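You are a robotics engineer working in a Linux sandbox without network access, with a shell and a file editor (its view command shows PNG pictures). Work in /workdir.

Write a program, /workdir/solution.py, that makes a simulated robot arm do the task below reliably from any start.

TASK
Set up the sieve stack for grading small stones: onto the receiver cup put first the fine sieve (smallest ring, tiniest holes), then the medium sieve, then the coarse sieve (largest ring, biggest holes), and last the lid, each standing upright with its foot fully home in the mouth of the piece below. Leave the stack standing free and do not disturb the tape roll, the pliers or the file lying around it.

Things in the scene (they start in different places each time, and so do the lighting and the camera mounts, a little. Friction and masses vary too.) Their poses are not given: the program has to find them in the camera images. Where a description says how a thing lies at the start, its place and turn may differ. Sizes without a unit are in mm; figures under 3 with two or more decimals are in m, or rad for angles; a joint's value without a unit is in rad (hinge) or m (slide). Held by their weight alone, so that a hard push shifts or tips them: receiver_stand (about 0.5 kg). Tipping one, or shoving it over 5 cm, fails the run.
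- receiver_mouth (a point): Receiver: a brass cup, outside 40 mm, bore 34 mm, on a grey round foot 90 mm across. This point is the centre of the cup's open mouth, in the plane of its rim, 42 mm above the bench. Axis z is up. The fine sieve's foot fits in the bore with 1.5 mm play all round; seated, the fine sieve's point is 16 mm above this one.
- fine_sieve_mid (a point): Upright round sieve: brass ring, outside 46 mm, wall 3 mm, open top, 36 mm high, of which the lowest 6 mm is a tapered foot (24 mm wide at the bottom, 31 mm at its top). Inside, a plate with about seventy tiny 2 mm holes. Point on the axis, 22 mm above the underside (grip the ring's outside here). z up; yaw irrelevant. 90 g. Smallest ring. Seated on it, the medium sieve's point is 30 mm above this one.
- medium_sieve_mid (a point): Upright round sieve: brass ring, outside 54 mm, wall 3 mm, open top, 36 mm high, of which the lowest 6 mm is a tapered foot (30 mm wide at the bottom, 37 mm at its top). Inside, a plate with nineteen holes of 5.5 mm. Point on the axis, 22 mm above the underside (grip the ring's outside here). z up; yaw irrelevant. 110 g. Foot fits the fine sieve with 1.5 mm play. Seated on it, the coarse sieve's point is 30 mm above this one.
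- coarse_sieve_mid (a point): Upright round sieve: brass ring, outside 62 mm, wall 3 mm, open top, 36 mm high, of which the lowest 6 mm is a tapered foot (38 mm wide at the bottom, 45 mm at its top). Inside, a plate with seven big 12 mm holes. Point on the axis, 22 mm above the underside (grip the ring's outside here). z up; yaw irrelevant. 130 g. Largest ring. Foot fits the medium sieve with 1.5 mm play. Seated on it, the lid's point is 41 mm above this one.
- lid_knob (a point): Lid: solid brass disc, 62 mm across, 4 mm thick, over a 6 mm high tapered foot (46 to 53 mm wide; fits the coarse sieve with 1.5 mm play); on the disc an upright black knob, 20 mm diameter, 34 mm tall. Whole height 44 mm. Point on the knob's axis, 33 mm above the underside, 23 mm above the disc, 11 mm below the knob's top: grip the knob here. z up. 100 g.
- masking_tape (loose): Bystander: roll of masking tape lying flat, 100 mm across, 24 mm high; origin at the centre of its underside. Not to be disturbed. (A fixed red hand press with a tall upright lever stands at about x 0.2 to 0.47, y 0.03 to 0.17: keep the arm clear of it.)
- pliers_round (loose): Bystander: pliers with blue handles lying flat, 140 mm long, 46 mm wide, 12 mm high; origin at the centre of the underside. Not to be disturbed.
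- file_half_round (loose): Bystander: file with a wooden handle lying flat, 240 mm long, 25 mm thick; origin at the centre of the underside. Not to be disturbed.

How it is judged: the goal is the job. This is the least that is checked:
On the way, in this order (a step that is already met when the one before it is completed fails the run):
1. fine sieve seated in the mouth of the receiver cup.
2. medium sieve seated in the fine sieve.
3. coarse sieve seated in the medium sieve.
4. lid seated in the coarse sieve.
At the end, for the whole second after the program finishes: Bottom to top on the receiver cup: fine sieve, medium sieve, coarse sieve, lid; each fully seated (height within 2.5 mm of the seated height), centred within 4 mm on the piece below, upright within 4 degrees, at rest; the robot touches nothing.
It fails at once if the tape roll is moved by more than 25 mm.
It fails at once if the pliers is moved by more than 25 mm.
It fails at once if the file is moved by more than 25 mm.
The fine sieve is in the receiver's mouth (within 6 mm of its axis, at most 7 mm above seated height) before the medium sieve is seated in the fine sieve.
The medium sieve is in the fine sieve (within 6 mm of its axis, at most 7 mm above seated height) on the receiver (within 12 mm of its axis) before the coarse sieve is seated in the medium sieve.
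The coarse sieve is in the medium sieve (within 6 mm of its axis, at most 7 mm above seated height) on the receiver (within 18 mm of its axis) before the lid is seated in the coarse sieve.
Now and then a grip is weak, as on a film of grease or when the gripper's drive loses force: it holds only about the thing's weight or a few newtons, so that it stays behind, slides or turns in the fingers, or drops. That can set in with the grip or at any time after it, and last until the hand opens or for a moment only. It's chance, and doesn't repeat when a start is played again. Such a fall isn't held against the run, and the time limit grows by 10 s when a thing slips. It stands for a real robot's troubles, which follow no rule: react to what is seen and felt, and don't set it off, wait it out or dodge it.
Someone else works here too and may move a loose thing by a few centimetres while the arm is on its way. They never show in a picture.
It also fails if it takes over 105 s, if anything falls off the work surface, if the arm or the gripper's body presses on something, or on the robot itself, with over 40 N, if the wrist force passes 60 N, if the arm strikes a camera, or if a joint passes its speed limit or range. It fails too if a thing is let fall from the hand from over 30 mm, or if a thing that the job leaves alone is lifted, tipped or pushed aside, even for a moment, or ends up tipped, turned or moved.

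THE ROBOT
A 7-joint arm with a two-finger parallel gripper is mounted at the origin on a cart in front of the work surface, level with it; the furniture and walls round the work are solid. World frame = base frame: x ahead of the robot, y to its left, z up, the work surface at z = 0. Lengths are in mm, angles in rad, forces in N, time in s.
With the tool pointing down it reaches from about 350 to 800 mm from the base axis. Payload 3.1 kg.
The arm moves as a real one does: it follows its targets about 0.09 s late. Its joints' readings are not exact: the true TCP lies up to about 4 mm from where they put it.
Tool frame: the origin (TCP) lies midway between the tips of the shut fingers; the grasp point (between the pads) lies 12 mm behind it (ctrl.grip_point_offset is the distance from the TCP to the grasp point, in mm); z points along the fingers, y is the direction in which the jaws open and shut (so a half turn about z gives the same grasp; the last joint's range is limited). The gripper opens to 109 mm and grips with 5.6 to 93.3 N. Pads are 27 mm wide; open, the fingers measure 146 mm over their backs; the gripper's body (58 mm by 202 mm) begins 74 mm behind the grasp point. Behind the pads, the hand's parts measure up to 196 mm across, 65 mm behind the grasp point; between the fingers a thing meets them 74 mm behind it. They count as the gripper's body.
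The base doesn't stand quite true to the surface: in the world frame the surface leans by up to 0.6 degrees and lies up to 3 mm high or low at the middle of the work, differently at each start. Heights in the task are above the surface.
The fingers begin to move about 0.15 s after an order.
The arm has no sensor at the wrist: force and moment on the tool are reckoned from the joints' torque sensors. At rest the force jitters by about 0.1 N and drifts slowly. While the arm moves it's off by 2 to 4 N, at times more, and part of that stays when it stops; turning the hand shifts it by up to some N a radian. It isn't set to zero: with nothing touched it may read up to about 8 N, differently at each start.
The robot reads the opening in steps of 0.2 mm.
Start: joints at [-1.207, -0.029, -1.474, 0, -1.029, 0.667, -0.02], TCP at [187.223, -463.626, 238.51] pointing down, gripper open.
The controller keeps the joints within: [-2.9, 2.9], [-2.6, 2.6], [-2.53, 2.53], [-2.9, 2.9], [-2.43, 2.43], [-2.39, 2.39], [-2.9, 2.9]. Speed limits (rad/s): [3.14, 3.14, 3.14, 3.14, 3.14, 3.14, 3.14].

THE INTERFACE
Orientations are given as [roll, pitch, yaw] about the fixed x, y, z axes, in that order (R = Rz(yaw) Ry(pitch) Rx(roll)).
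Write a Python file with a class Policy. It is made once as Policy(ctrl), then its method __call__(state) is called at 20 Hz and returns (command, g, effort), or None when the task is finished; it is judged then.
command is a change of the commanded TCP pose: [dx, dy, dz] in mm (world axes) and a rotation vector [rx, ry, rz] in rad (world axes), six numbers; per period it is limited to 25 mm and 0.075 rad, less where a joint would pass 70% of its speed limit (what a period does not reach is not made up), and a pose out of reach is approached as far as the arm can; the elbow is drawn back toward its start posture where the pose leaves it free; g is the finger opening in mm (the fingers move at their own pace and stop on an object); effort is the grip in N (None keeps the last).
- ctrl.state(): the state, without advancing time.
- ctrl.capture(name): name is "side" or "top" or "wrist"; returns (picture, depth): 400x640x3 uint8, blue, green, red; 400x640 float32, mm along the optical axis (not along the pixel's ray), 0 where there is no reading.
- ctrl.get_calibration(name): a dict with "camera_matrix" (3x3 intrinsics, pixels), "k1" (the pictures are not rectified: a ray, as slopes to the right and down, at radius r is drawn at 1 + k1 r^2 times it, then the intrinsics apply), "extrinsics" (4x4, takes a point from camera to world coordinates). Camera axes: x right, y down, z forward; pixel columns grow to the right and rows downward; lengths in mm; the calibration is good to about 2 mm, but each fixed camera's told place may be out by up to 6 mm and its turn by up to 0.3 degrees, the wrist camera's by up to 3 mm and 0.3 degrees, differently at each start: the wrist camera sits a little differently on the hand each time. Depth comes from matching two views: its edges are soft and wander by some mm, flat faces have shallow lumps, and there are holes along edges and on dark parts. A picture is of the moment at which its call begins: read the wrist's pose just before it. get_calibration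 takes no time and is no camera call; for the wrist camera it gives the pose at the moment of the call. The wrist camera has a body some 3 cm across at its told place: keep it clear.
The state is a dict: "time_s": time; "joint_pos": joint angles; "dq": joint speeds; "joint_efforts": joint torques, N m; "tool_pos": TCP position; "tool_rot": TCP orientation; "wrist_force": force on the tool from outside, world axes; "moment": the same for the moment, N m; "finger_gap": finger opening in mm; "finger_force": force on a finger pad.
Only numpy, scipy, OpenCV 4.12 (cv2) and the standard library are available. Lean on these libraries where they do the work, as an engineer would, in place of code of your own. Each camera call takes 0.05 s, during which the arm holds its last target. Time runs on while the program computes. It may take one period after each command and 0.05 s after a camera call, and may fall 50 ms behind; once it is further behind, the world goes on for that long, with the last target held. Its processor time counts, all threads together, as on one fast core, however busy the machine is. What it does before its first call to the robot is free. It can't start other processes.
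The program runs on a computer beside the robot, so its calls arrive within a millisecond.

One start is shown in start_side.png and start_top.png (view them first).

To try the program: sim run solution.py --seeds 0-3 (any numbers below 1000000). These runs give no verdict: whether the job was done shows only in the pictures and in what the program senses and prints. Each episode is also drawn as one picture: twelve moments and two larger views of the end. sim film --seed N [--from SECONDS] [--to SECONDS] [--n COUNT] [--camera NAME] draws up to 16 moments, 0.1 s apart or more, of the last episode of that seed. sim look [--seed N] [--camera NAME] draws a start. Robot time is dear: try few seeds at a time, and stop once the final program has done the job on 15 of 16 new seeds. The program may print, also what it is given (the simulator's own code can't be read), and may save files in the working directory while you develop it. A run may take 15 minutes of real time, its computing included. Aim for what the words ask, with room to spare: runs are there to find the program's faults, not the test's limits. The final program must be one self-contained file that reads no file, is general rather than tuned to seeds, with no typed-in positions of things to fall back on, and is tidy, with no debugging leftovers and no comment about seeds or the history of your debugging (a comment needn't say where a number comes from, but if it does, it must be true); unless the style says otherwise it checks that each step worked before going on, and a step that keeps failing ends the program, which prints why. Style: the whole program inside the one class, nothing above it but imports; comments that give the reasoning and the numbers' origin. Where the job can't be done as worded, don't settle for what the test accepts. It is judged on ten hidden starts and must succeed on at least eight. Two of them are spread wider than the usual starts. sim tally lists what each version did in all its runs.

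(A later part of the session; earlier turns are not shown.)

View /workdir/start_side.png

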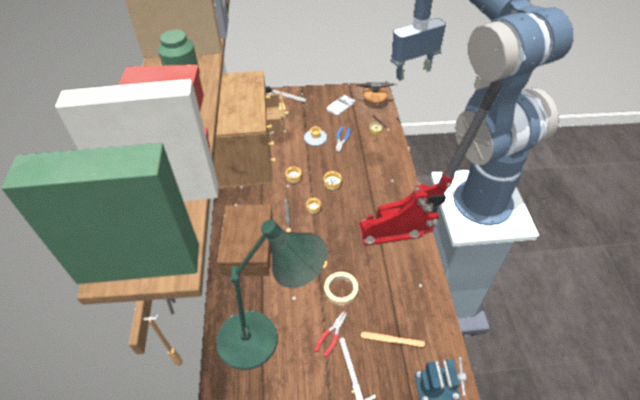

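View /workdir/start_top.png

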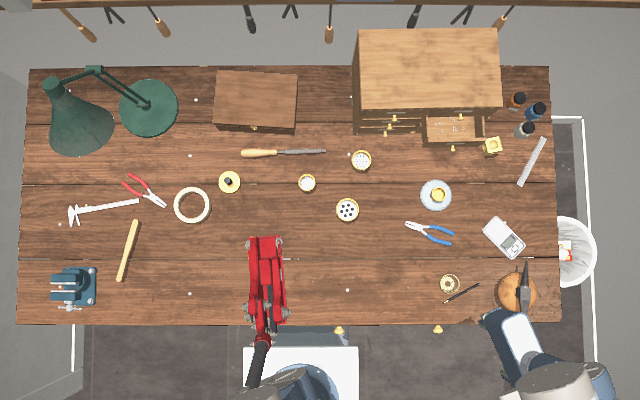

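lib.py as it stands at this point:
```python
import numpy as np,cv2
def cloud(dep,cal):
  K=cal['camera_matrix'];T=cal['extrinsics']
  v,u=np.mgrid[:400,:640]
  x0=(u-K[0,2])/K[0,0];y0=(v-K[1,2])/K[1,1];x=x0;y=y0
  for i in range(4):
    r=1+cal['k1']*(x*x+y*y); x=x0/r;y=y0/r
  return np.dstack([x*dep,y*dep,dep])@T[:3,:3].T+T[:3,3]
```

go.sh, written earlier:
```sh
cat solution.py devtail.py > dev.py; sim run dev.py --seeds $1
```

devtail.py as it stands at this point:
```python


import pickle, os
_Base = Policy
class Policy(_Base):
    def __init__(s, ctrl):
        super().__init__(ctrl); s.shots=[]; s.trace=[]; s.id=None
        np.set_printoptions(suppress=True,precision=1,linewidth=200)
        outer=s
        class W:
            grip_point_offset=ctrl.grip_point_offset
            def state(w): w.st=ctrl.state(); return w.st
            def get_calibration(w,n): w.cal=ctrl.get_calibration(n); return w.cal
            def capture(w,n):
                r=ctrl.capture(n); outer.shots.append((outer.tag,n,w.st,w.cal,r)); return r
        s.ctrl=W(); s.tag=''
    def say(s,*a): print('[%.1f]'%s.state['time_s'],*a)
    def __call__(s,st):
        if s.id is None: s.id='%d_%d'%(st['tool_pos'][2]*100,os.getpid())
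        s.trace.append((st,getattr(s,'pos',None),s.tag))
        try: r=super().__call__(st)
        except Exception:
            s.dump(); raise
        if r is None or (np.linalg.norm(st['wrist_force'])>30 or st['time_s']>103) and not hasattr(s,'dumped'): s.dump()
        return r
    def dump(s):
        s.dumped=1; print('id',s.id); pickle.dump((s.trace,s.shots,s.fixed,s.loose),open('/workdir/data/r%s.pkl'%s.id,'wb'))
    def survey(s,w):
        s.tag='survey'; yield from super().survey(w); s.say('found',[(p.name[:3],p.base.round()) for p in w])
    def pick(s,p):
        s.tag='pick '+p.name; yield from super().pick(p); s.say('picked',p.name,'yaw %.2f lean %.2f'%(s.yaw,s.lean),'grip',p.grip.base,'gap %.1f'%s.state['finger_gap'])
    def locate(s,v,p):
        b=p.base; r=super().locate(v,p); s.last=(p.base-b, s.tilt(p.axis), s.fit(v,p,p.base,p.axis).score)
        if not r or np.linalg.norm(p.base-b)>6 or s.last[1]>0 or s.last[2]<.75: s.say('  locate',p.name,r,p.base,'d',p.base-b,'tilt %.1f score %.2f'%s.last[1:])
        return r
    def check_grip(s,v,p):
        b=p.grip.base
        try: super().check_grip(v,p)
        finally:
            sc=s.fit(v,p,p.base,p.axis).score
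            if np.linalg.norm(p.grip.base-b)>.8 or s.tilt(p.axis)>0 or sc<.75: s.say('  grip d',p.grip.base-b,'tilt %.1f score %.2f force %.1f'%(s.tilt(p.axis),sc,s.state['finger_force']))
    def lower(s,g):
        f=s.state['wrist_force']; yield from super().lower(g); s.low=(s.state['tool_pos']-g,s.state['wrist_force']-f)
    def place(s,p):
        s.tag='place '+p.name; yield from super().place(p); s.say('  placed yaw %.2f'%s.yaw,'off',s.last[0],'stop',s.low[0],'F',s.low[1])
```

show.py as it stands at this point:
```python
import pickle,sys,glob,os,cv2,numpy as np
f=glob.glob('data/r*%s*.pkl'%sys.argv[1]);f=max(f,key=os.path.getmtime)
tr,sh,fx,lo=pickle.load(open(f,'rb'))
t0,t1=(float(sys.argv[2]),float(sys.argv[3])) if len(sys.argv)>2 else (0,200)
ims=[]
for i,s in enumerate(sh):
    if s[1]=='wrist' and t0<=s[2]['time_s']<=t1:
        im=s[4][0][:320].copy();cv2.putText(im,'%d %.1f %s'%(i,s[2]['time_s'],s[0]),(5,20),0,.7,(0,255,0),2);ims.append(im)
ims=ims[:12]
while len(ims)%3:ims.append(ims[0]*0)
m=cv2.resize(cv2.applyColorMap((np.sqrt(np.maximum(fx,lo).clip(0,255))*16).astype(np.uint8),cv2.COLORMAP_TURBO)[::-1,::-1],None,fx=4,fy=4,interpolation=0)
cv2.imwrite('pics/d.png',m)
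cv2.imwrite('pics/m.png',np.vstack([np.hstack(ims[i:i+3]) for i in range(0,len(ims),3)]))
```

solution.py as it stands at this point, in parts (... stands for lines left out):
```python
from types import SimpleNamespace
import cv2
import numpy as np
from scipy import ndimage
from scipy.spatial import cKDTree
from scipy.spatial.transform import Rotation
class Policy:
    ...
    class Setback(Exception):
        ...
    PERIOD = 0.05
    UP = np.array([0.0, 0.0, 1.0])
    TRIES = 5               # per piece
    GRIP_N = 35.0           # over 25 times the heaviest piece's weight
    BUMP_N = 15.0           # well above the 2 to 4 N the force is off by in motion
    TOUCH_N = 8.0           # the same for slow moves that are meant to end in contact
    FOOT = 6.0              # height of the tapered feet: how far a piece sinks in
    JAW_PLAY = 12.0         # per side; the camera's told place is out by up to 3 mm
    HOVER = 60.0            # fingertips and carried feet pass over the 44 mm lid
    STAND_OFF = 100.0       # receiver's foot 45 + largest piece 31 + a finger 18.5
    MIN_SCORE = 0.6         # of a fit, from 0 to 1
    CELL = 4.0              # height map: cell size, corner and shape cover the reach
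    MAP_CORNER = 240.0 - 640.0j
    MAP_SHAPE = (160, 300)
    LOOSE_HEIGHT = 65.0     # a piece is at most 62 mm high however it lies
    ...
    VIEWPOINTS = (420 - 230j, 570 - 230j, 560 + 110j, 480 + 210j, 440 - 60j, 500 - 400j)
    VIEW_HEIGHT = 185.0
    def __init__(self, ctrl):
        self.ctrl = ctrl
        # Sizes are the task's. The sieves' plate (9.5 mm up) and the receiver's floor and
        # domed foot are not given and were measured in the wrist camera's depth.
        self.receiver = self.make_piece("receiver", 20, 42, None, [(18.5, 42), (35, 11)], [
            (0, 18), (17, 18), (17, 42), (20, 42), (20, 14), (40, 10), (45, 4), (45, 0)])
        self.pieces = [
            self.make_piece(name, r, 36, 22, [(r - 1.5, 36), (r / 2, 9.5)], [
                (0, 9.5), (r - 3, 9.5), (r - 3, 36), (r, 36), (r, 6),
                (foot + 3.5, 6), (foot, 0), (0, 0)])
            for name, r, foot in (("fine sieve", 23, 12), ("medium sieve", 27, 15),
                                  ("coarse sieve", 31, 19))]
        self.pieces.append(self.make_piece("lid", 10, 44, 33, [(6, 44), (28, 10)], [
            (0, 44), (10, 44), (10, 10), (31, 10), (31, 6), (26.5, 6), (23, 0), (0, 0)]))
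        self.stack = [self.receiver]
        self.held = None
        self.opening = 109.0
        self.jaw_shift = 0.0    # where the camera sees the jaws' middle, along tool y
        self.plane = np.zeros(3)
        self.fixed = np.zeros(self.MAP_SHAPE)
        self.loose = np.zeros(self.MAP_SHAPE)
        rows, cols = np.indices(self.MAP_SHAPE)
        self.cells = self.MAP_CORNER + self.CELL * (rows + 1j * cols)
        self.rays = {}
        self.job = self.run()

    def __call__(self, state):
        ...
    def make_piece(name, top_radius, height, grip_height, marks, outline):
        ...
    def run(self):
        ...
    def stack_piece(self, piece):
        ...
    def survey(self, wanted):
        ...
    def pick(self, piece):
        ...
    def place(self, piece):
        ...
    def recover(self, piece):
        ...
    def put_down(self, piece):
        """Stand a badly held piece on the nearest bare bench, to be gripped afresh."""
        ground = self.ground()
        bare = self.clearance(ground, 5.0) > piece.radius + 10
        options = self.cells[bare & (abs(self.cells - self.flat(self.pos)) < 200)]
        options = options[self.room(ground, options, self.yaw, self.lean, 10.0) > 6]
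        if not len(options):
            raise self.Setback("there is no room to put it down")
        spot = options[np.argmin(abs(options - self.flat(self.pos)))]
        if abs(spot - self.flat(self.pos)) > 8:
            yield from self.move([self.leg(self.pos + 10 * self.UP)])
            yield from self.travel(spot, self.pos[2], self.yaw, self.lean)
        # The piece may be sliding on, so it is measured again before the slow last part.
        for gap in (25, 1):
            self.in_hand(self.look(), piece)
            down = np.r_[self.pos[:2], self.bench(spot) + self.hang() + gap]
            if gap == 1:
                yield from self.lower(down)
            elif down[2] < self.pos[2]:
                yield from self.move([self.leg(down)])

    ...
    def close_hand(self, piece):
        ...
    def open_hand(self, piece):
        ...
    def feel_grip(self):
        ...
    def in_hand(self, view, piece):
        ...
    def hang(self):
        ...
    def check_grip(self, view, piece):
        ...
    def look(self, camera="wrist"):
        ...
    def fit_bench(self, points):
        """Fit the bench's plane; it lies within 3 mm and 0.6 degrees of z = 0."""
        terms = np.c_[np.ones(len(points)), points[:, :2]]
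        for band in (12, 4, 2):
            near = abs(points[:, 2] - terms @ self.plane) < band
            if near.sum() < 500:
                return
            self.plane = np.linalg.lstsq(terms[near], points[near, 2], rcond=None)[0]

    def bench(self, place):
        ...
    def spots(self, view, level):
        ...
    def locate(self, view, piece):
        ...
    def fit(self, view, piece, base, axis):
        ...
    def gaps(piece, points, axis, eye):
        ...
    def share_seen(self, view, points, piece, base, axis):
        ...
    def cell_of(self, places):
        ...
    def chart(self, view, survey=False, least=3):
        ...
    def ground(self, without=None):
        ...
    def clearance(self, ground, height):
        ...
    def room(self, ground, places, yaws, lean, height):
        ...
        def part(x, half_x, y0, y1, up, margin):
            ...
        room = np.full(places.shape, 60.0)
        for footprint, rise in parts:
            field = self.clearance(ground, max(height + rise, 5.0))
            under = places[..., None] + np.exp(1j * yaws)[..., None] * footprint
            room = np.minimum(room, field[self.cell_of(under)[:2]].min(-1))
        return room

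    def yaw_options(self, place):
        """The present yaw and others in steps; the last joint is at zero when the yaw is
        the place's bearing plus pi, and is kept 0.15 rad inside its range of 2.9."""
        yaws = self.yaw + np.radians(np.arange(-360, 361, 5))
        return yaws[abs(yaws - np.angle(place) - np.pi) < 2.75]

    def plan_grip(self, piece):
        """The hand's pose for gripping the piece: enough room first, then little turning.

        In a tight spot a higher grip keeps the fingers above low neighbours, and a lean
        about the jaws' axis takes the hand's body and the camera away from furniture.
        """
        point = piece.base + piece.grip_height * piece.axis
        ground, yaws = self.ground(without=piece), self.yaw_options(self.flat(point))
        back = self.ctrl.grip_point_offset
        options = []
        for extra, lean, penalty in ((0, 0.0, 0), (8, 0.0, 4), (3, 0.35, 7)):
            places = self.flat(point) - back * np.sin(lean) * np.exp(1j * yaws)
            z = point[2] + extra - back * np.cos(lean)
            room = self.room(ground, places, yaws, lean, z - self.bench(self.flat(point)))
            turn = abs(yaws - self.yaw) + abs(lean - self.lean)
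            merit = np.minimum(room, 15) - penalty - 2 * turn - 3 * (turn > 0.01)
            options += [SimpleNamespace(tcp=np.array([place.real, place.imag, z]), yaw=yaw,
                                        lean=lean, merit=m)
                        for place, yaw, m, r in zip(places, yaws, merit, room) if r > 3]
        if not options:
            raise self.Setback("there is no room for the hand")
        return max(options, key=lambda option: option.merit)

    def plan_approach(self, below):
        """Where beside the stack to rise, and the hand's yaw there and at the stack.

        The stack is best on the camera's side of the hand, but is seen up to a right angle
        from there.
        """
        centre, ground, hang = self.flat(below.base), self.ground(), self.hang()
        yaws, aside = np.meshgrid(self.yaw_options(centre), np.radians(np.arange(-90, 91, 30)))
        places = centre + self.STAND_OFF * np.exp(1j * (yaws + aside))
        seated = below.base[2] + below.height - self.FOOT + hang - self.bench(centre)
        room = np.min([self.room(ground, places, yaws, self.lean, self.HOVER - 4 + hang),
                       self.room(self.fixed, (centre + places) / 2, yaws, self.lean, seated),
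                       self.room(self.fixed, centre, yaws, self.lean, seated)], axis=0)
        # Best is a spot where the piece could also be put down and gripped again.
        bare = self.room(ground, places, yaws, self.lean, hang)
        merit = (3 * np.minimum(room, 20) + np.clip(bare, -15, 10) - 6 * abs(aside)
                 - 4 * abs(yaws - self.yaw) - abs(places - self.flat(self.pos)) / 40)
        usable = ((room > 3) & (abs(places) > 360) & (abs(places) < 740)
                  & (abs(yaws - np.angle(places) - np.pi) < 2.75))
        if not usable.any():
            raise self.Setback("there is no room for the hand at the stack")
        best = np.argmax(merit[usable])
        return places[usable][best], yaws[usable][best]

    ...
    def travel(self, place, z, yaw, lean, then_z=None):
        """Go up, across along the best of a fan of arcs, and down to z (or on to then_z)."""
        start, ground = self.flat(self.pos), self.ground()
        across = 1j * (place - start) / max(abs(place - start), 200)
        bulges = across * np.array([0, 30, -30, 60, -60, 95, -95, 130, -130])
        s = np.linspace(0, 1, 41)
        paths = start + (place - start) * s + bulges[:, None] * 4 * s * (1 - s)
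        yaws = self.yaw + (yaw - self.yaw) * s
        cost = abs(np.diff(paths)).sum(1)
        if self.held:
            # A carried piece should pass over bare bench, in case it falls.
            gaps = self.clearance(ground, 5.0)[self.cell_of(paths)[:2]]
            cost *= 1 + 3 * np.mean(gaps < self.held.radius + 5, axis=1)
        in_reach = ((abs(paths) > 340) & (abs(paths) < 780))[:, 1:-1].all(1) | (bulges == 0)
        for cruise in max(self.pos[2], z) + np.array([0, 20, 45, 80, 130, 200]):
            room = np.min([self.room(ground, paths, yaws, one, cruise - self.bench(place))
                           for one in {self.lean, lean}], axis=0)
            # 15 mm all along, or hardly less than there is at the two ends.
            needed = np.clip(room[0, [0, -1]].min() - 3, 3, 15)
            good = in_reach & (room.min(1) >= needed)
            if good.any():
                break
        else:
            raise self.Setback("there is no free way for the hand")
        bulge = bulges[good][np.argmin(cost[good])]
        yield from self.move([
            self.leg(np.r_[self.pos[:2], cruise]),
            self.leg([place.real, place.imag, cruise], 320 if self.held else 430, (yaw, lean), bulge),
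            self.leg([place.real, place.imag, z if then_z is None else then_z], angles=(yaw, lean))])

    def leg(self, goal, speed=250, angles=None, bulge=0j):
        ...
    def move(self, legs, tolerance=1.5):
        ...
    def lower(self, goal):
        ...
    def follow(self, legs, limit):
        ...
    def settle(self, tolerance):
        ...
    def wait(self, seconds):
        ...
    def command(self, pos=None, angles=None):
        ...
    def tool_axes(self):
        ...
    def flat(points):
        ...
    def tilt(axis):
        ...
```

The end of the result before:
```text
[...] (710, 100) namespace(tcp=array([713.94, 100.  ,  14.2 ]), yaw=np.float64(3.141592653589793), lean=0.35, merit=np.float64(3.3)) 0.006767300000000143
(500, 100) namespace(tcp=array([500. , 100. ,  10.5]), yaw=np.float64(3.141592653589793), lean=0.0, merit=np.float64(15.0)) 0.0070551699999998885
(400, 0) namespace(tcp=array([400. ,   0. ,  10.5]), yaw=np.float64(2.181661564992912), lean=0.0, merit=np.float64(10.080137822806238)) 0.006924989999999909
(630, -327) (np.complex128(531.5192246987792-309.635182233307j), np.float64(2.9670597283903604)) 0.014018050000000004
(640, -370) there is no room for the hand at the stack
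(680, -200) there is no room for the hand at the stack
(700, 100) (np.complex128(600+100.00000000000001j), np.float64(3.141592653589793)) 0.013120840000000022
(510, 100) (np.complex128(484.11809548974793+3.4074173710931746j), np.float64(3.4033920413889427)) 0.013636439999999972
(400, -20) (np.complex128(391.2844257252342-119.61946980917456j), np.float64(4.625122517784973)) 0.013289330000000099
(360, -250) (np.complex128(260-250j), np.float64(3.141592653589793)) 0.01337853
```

```bash
cd /workdir; python3 - <<'E'
s=open('solution.py').read()
def rep(a,b):
    global s
    assert s.count(a)==1,a
    s=s.replace(a,b)
rep("(abs(places) > 360) & (abs(places) < 740)","self.in_reach(places)")
rep("""        in_reach = ((abs(paths) > 340) & (abs(paths) < 780))[:, 1:-1].all(1) | (bulges == 0)
""","""        in_reach = self.in_reach(paths).all(1) | (bulges == 0)
""")
rep("bare = self.clearance(ground, 5.0) > piece.radius + 10","bare = (self.clearance(ground, 5.0) > piece.radius + 10) & self.in_reach(self.cells)")
rep("    def yaw_options(",'''    def in_reach(self, places):
        """Inside the arm's 350 to 800 mm, and 60 mm inside the map, which ends at the bench's edge."""
        return (abs(places) > 355) & (abs(places) < 760) & (places.real > self.MAP_CORNER.real + 60)

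    def yaw_options(''')
rep("""            raise self.Setback("there is no room for the hand at the stack")""","""            self.must_lean = True
            raise self.Setback("there is no room for the hand at the stack")""")
rep("""((0, 0.0, 0), (8, 0.0, 4), (3, 0.35, 7)):
""","""((0, 0.0, 0), (8, 0.0, 4), (3, 0.35, 7)):
            if self.must_lean and not lean:
                continue
""")
rep("""        self.plane = np""","""        self.must_lean = False  # set if an upright hand has no room at the stack
        self.plane = np""")
open('solution.py','w').write(s)
E
sh go.sh 1
```

```text
seed 1: stopped at 63.23 s: the program stopped with an error, or used up its computing time (63.23 s, 0.23 s of it while the program computed)
  peaks (forces smoothed over 0.04 s; joint_speed as a share of its limit): {'wrist_N': 5.65, 'joint_speed': 0.32}
  printed:
    Traceback (most recent call last):
      File "/workdir/dev.py", line 729, in __call__
        if r is None or (np.linalg.norm(st['wrist_force'])>30 or st['time_s']>103) and not hasattr(s,'dumped'): s.dump()
                                                                                                                ~~~~~~^^
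      File "/workdir/dev.py", line 732, in dump
        s.dumped=1; print('id',s.id); pickle.dump((s.trace,s.shots,s.fixed,s.loose),open('/workdir/data/r%s.pkl'%s.id,'wb'))
                                      ~~~~~~~~~~~^^^^^^^^^^^^^^^^^^^^^^^^^^^^^^^^^^^^^^^^^^^^^^^^^^^^^^^^^^^^^^^^^^^^^^^^^^^
    OSError: [Errno 27] File too large
    [5.8] found [('rec', array([659.,  39.,  -1.])), ('fin', array([ 629., -326.,   -1.])), ('med', array([ 441., -309.,    1.])), ('coa', array([ 516., -206.,    0.])), ('lid', array([530., 176.,   1.]))]
    [9.4]   locate fine sieve False [ 631.1 -327.6   -0.2] d [0. 0. 0.] tilt 0.0 score 0.00
    9.4 s, fine sieve: it is not between the fingers.
    [13.0]   locate fine sieve False [ 630.8 -327.8   -0.1] d [0. 0. 0.] tilt 0.0 score 0.00
    13.0 s, fine sieve: it is not between the fingers.
    [16.4]   locate fine sieve False [ 630.9 -327.6   -0.1] d [0. 0. 0.] tilt 0.0 score 0.00
    16.4 s, fine sieve: it is not between the fingers.
    [19.6]   locate fine sieve False [ 631.  -327.7   -0.1] d [0. 0. 0.] tilt 0.0 score 0.00
    19.6 s, fine sieve: it is not between the fingers.
    [26.0] picked fine sieve yaw 3.05 lean 0.00 grip [-1.1  1.  18. ] gap 44.6
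    [32.6]   placed yaw 3.05 off [ 0.1 -0.4  0.3] stop [ 0.5 -0.4  0.4] F [-0.2 -2.7  3. ]
    [37.4] picked medium sieve yaw 3.05 lean 0.00 grip [ 0.1  0.8 10.4] gap 54.0
    [43.7]   placed yaw 3.05 off [0.6 1.3 0.9] stop [0.8 0.8 0.9] F [0.9 0.2 0.6]
    [48.2] picked coarse sieve yaw 3.05 lean 0.00 grip [ 0.1  0.9 10.1] gap 60.4
    [53.6]   placed yaw 3.05 off [0.6 0.4 0.9] stop [0.7 0.3 0.9] F [ 0.6 -0.4  3.8]
    [57.9] picked lid yaw 3.05 lean 0.00 grip [ 0.3  0.2 21. ] gap 19.3
    [63.2]   placed yaw 3.05 off [0.9 0.8 1.1] stop [1.4 0.5 1.1] F [-0.3 -0.   5.9]
    The stack is complete.
    id 22871_1546
seed 1 drawn, picture: /workdir/pics/film_8_1.png
1 run
Traceback (most recent call last):
  File "<stdin>", line 23, in <module>
  File "<stdin>", line 4, in rep
AssertionError:         self.plane = np
```

View /workdir/pics/film_8_1.png

```bash
cd /workdir; ls -la data; sim film --seed 1 --from 8 --to 9.6 --n 4 --camera wrist
```

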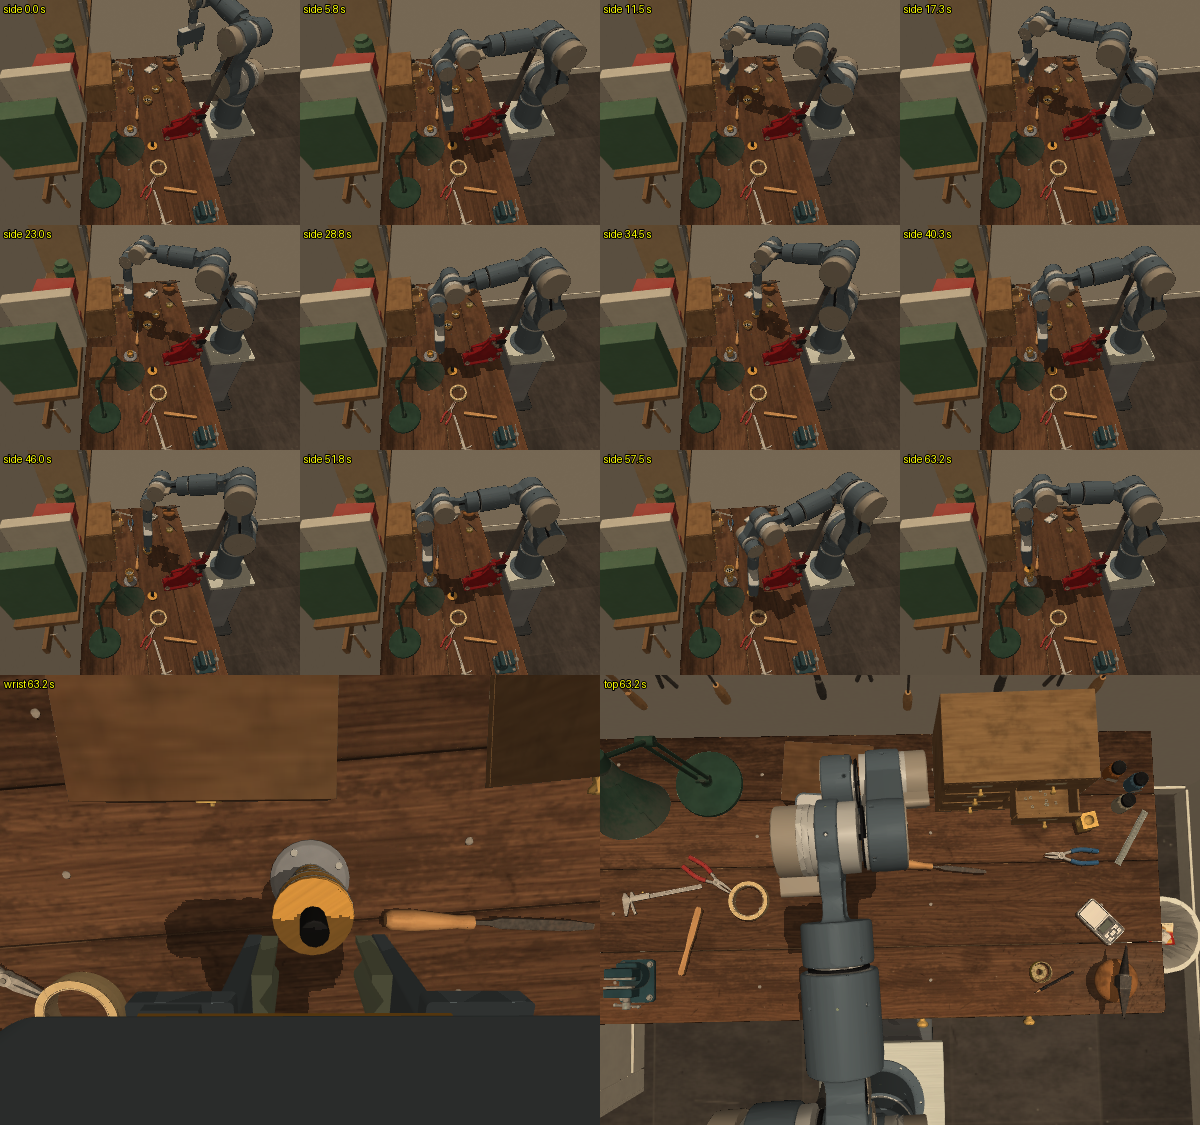

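```text
total 187620
drwxr-xr-x 2 agent agent     4096 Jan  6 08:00 .
drwxr-xr-x 4 agent agent     4096 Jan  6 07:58 ..
-rw-r--r-- 1 agent agent  5378024 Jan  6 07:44 p0.pkl
-rw-r--r-- 1 agent agent  5378024 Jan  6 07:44 p1.pkl
-rw-r--r-- 1 agent agent 59507055 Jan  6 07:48 probe2.pkl
-rw-r--r-- 1 agent agent  2561856 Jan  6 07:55 r22871_1383.pkl
-rw-r--r-- 1 agent agent 49609819 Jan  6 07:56 r22871_1415.pkl
-rw-r--r-- 1 agent agent 67108864 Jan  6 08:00 r22871_1546.pkl
-rw-r--r-- 1 agent agent  2561856 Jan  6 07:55 r22872_1384.pkl
picture: /workdir/pics/part_0_1.png
```

View /workdir/pics/part_0_1.png

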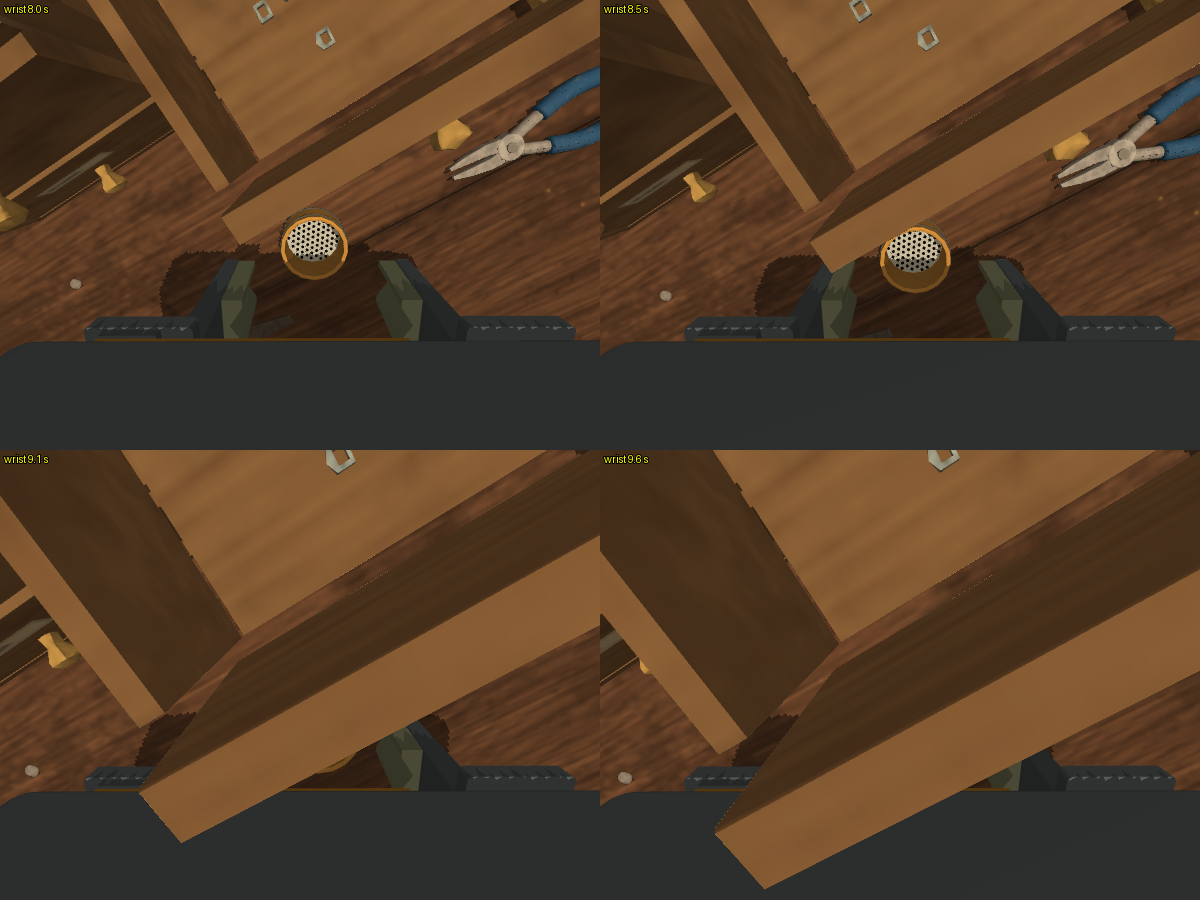

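```bash
cd /workdir; rm data/r*; cat > ed.py <<'E'
s=open('solution.py').read()
def rep(a,b):
    global s
    assert s.count(a)==1,a
    s=s.replace(a,b)
def between(a,b,new):
    global s
    i=s.index(a);j=s.index(b,i);s=s[:i]+new+s[j:]
def save(): open('solution.py','w').write(s)
E
python3 - <<'E'
from ed import *
rep("(abs(places) > 360) & (abs(places) < 740)","self.in_reach(places)")
rep("""        in_reach = ((abs(paths) > 340) & (abs(paths) < 780))[:, 1:-1].all(1) | (bulges == 0)
""","""        in_reach = self.in_reach(paths).all(1) | (bulges == 0)
""")
rep("bare = self.clearance(ground, 5.0) > piece.radius + 10","bare = (self.clearance(ground, 5.0) > piece.radius + 10) & self.in_reach(self.cells)")
rep("    def yaw_options(",'''    def in_reach(self, places):
        """Inside the arm's 350 to 800 mm, and not so near the map's edge as the bench's is."""
        return (abs(places) > 355) & (abs(places) < 760) & (places.real > self.MAP_CORNER.real + 60)

    def yaw_options(''')
rep("""            raise self.Setback("there is no room for the hand at the stack")""","""            self.must_lean = True
            raise self.Setback("there is no room for the hand at the stack")""")
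rep("""((0, 0.0, 0), (8, 0.0, 4), (3, 0.35, 7)):
""","""((0, 0.0, 0), (8, 0.0, 4), (3, 0.35, 7)):
            if self.must_lean and not lean:
                continue
""")
rep("""        self.plane = np.zeros""","""        self.must_lean = False  # set if an upright hand has no room at the stack
        self.plane = np.zeros""")
rep("""        if lean:
            parts +=""","""        # The camera's line of sight to the fingertips must stay free too.
        parts += [part(-70, 10, -22, 6, 135, 0), part(-52, 12, -24, 12, 90, 0)]
        if lean:
            parts +=""")
save()
t=open('devtail.py').read()
t=t.replace("outer.shots.append((outer.tag,n,w.st,w.cal,r))","outer.shots.append((outer.tag,n,w.st,w.cal,r))")
t=t.replace("pickle.dump((s.trace,s.shots,","pickle.dump((s.trace,[x[:4]+((cv2.imencode('.jpg',x[4][0])[1],(x[4][1].clip(0,3000)*20).astype(np.uint16)),) for x in s.shots[:100]],")
open('devtail.py','w').write(t)
E
cat >> lib.py <<'E'
def load(key):
    import glob,os,pickle
    f=max(glob.glob('data/r*%s*.pkl'%key),key=os.path.getmtime)
    tr,sh,fx,lo=pickle.load(open(f,'rb'))
    return tr,[x[:4]+((cv2.imdecode(x[4][0],1),x[4][1].astype(np.float32)/20),) for x in sh],fx,lo
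E
sed -i '2,3d' show.py; sed -i '1a from lib import *\ntr,sh,fx,lo=load(sys.argv[1])' show.py
sh go.sh 1-4
```

```text
seed 1: ran (53.71 s, 0.31 s of it while the program computed)
  peaks (forces smoothed over 0.04 s; joint_speed as a share of its limit): {'wrist_N': 5.72, 'joint_speed': 0.34}
  printed:
    [5.8] found [('rec', array([660.,  41.,   0.])), ('fin', array([ 629., -327.,   -1.])), ('med', array([ 441., -309.,    1.])), ('coa', array([ 516., -206.,    0.])), ('lid', array([530., 175.,   1.]))]
    [13.2] picked fine sieve yaw -0.09 lean 0.00 grip [0.3 1.  9.6] gap 44.6
    [20.3]   placed yaw 1.92 off [ 0.2 -0.2 -0.1] stop [-0.  -0.5  0.3] F [-0.1 -3.   2.7]
    [25.9] picked medium sieve yaw 2.36 lean 0.00 grip [-0.2  0.8 10.3] gap 53.8
    [32.5]   placed yaw 2.36 off [0.5 0.1 0.7] stop [ 0.7 -0.3  0.6] F [-0.6 -1.9  7.9]
    [37.1] picked coarse sieve yaw 2.36 lean 0.00 grip [ 0.1  0.6 10.3] gap 61.1
    [43.0]   placed yaw 2.71 off [ 0.2 -0.   0.9] stop [ 0.8 -0.1  0.8] F [-1.  -2.   1.5]
    [47.2] picked lid yaw 2.71 lean 0.00 grip [-0.2  0.3 21.2] gap 19.3
    [52.3]   placed yaw 2.71 off [0.7 0.8 0.9] stop [0.6 0.2 0.7] F [0.1 3.  5.4]
    The stack is complete.
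    id 22871_1622
seed 2: ran (50.96 s, 0.26 s of it while the program computed)
  peaks (forces smoothed over 0.04 s; joint_speed as a share of its limit): {'wrist_N': 5.89, 'joint_speed': 0.4}; upsets: ['fine_sieve was moved 19 mm at 6.2 s']
  printed:
    [5.8] found [('rec', array([ 391., -217.,   -1.])), ('fin', array([648.,  93.,   1.])), ('med', array([ 614., -183.,   -1.])), ('coa', array([ 400., -381.,   -2.])), ('lid', array([643., -82.,   0.]))]
    [7.5]   locate fine sieve True [665.5  85.5   0.9] d [17.6 -7.2 -0.1] tilt 0.0 score 0.97
    [10.8] picked fine sieve yaw 3.14 lean 0.00 grip [-0.5 -1.8  9.7] gap 45.3
    [17.8]   placed yaw 3.67 off [-0.3  0.7 -0.3] stop [-0.1  0.5 -0.4] F [-0.3 -0.1  1.3]
    [22.1] picked medium sieve yaw 3.67 lean 0.00 grip [-0.4 -1.6  9.7] gap 54.0
    [28.6]   placed yaw 3.67 off [0.2 1.9 0.2] stop [0.5 1.6 0.1] F [ 0.  -0.2  4.5]
    [32.9] picked coarse sieve yaw 4.19 lean 0.00 grip [ 0.6 -1.5  9.9] gap 61.9
    [38.4]   placed yaw 4.19 off [ 0.3  0.7 -0.1] stop [0.5 0.6 0.2] F [-0.   1.3  2. ]
    [42.8] picked lid yaw 4.19 lean 0.00 grip [ 0.7 -1.5 21.3] gap 19.3
    [49.6]   placed yaw 4.19 off [-0.6  0.4  0.4] stop [ 0.1 -0.   0.2] F [0.6 0.4 7.6]
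    The stack is complete.
    id 22872_1624
seed 3: ran (48.57 s, 0.42 s of it while the program computed)
  peaks (forces smoothed over 0.04 s; joint_speed as a share of its limit): {'wrist_N': 4.47, 'joint_speed': 0.37}; upsets: ['fine_sieve was moved 25 mm at 3.0 s']
  printed:
    [5.9] found [('rec', array([ 615., -185.,   -1.])), ('fin', array([653., -69.,   0.])), ('med', array([ 496., -373.,   -4.])), ('coa', array([578., 126.,  -1.])), ('lid', array([ 485., -182.,   -2.]))]
    [10.5] picked fine sieve yaw 3.14 lean 0.00 grip [-1.  -1.1  9.2] gap 45.5
    [15.2]   placed yaw 2.44 off [-0.2  0.1  0.3] stop [-0.1 -0.   0.4] F [ 0.5 -0.2  7. ]
    [20.8] picked medium sieve yaw 0.96 lean 0.00 grip [-0.1 -1.1 10.5] gap 54.0
    [27.5]   placed yaw 1.40 off [ 0.  -0.8  0.3] stop [ 0.2 -0.9  0.4] F [ 0.1 -1.3  1.7]
    [32.1] picked coarse sieve yaw 1.40 lean 0.00 grip [ 0.4 -1.1 10.4] gap 61.6
    [37.6]   placed yaw 1.57 off [ 0.2 -0.1  0.5] stop [ 0.3 -0.5  0.5] F [-1.8  1.6  4. ]
    [41.6] picked lid yaw 0.87 lean 0.00 grip [ 0.  -1.5 21.5] gap 19.3
    [44.8]   grip d [ 0.1 -0.3 -0. ] tilt 0.0 score 0.75 force 35.0
    [47.2]   placed yaw 1.57 off [0.5 0.3 0.7] stop [ 0.5 -0.3  0.8] F [-0.5 -0.8  6.4]
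    The stack is complete.
    id 22869_1623
seed 4: ran (48.12 s, 0.42 s of it while the program computed)
  peaks (forces smoothed over 0.04 s; joint_speed as a share of its limit): {'wrist_N': 6.77, 'joint_speed': 0.38}
  printed:
    [6.0] found [('rec', array([ 445., -136.,    3.])), ('fin', array([571.,  61.,   1.])), ('med', array([ 593., -285.,    2.])), ('coa', array([563., -60.,   1.])), ('lid', array([ 588., -200.,    2.]))]
    [10.2] picked fine sieve yaw 3.14 lean 0.00 grip [-0.4 -0.9  9.7] gap 45.5
    [15.9]   placed yaw 3.14 off [-0.1 -0.5  0.2] stop [ 0.  -0.6  0.1] F [-0. -1.  7.]
    [20.5] picked medium sieve yaw 1.92 lean 0.00 grip [-0.4 -1.1  9.9] gap 53.1
    [26.6]   placed yaw 1.92 off [-0.1 -0.4  0.6] stop [ 0.2 -0.4  0.5] F [-1.5 -0.6  7.8]
    [30.7] picked coarse sieve yaw 1.57 lean 0.00 grip [ 0.3 -1.2 10.1] gap 62.1
    [36.4]   placed yaw 1.57 off [-0.6 -1.4  0.3] stop [-0.4 -1.5  0.1] F [-0.1  0.8  5.9]
    [40.7]   grip d [0.1 0.2 0.2] tilt 0.0 score 0.75 force 35.0
    [40.7] picked lid yaw 1.57 lean 0.00 grip [-0.3 -1.2 22. ] gap 19.3
    [44.4]   grip d [ 0.2 -0.4 -0.1] tilt 0.0 score 0.75 force 35.0
    [46.8]   placed yaw 1.57 off [-0.2  0.1  0.4] stop [-0.  -0.6  0.6] F [ 0.4 -1.4  3.3]
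    The stack is complete.
    id 22870_1625
seed 1 drawn, picture: /workdir/pics/film_12_1.png
seed 2 drawn, picture: /workdir/pics/film_12_2.png
seed 3 drawn, picture: /workdir/pics/film_12_3.png
seed 4 drawn, picture: /workdir/pics/film_12_4.png
4 run
```

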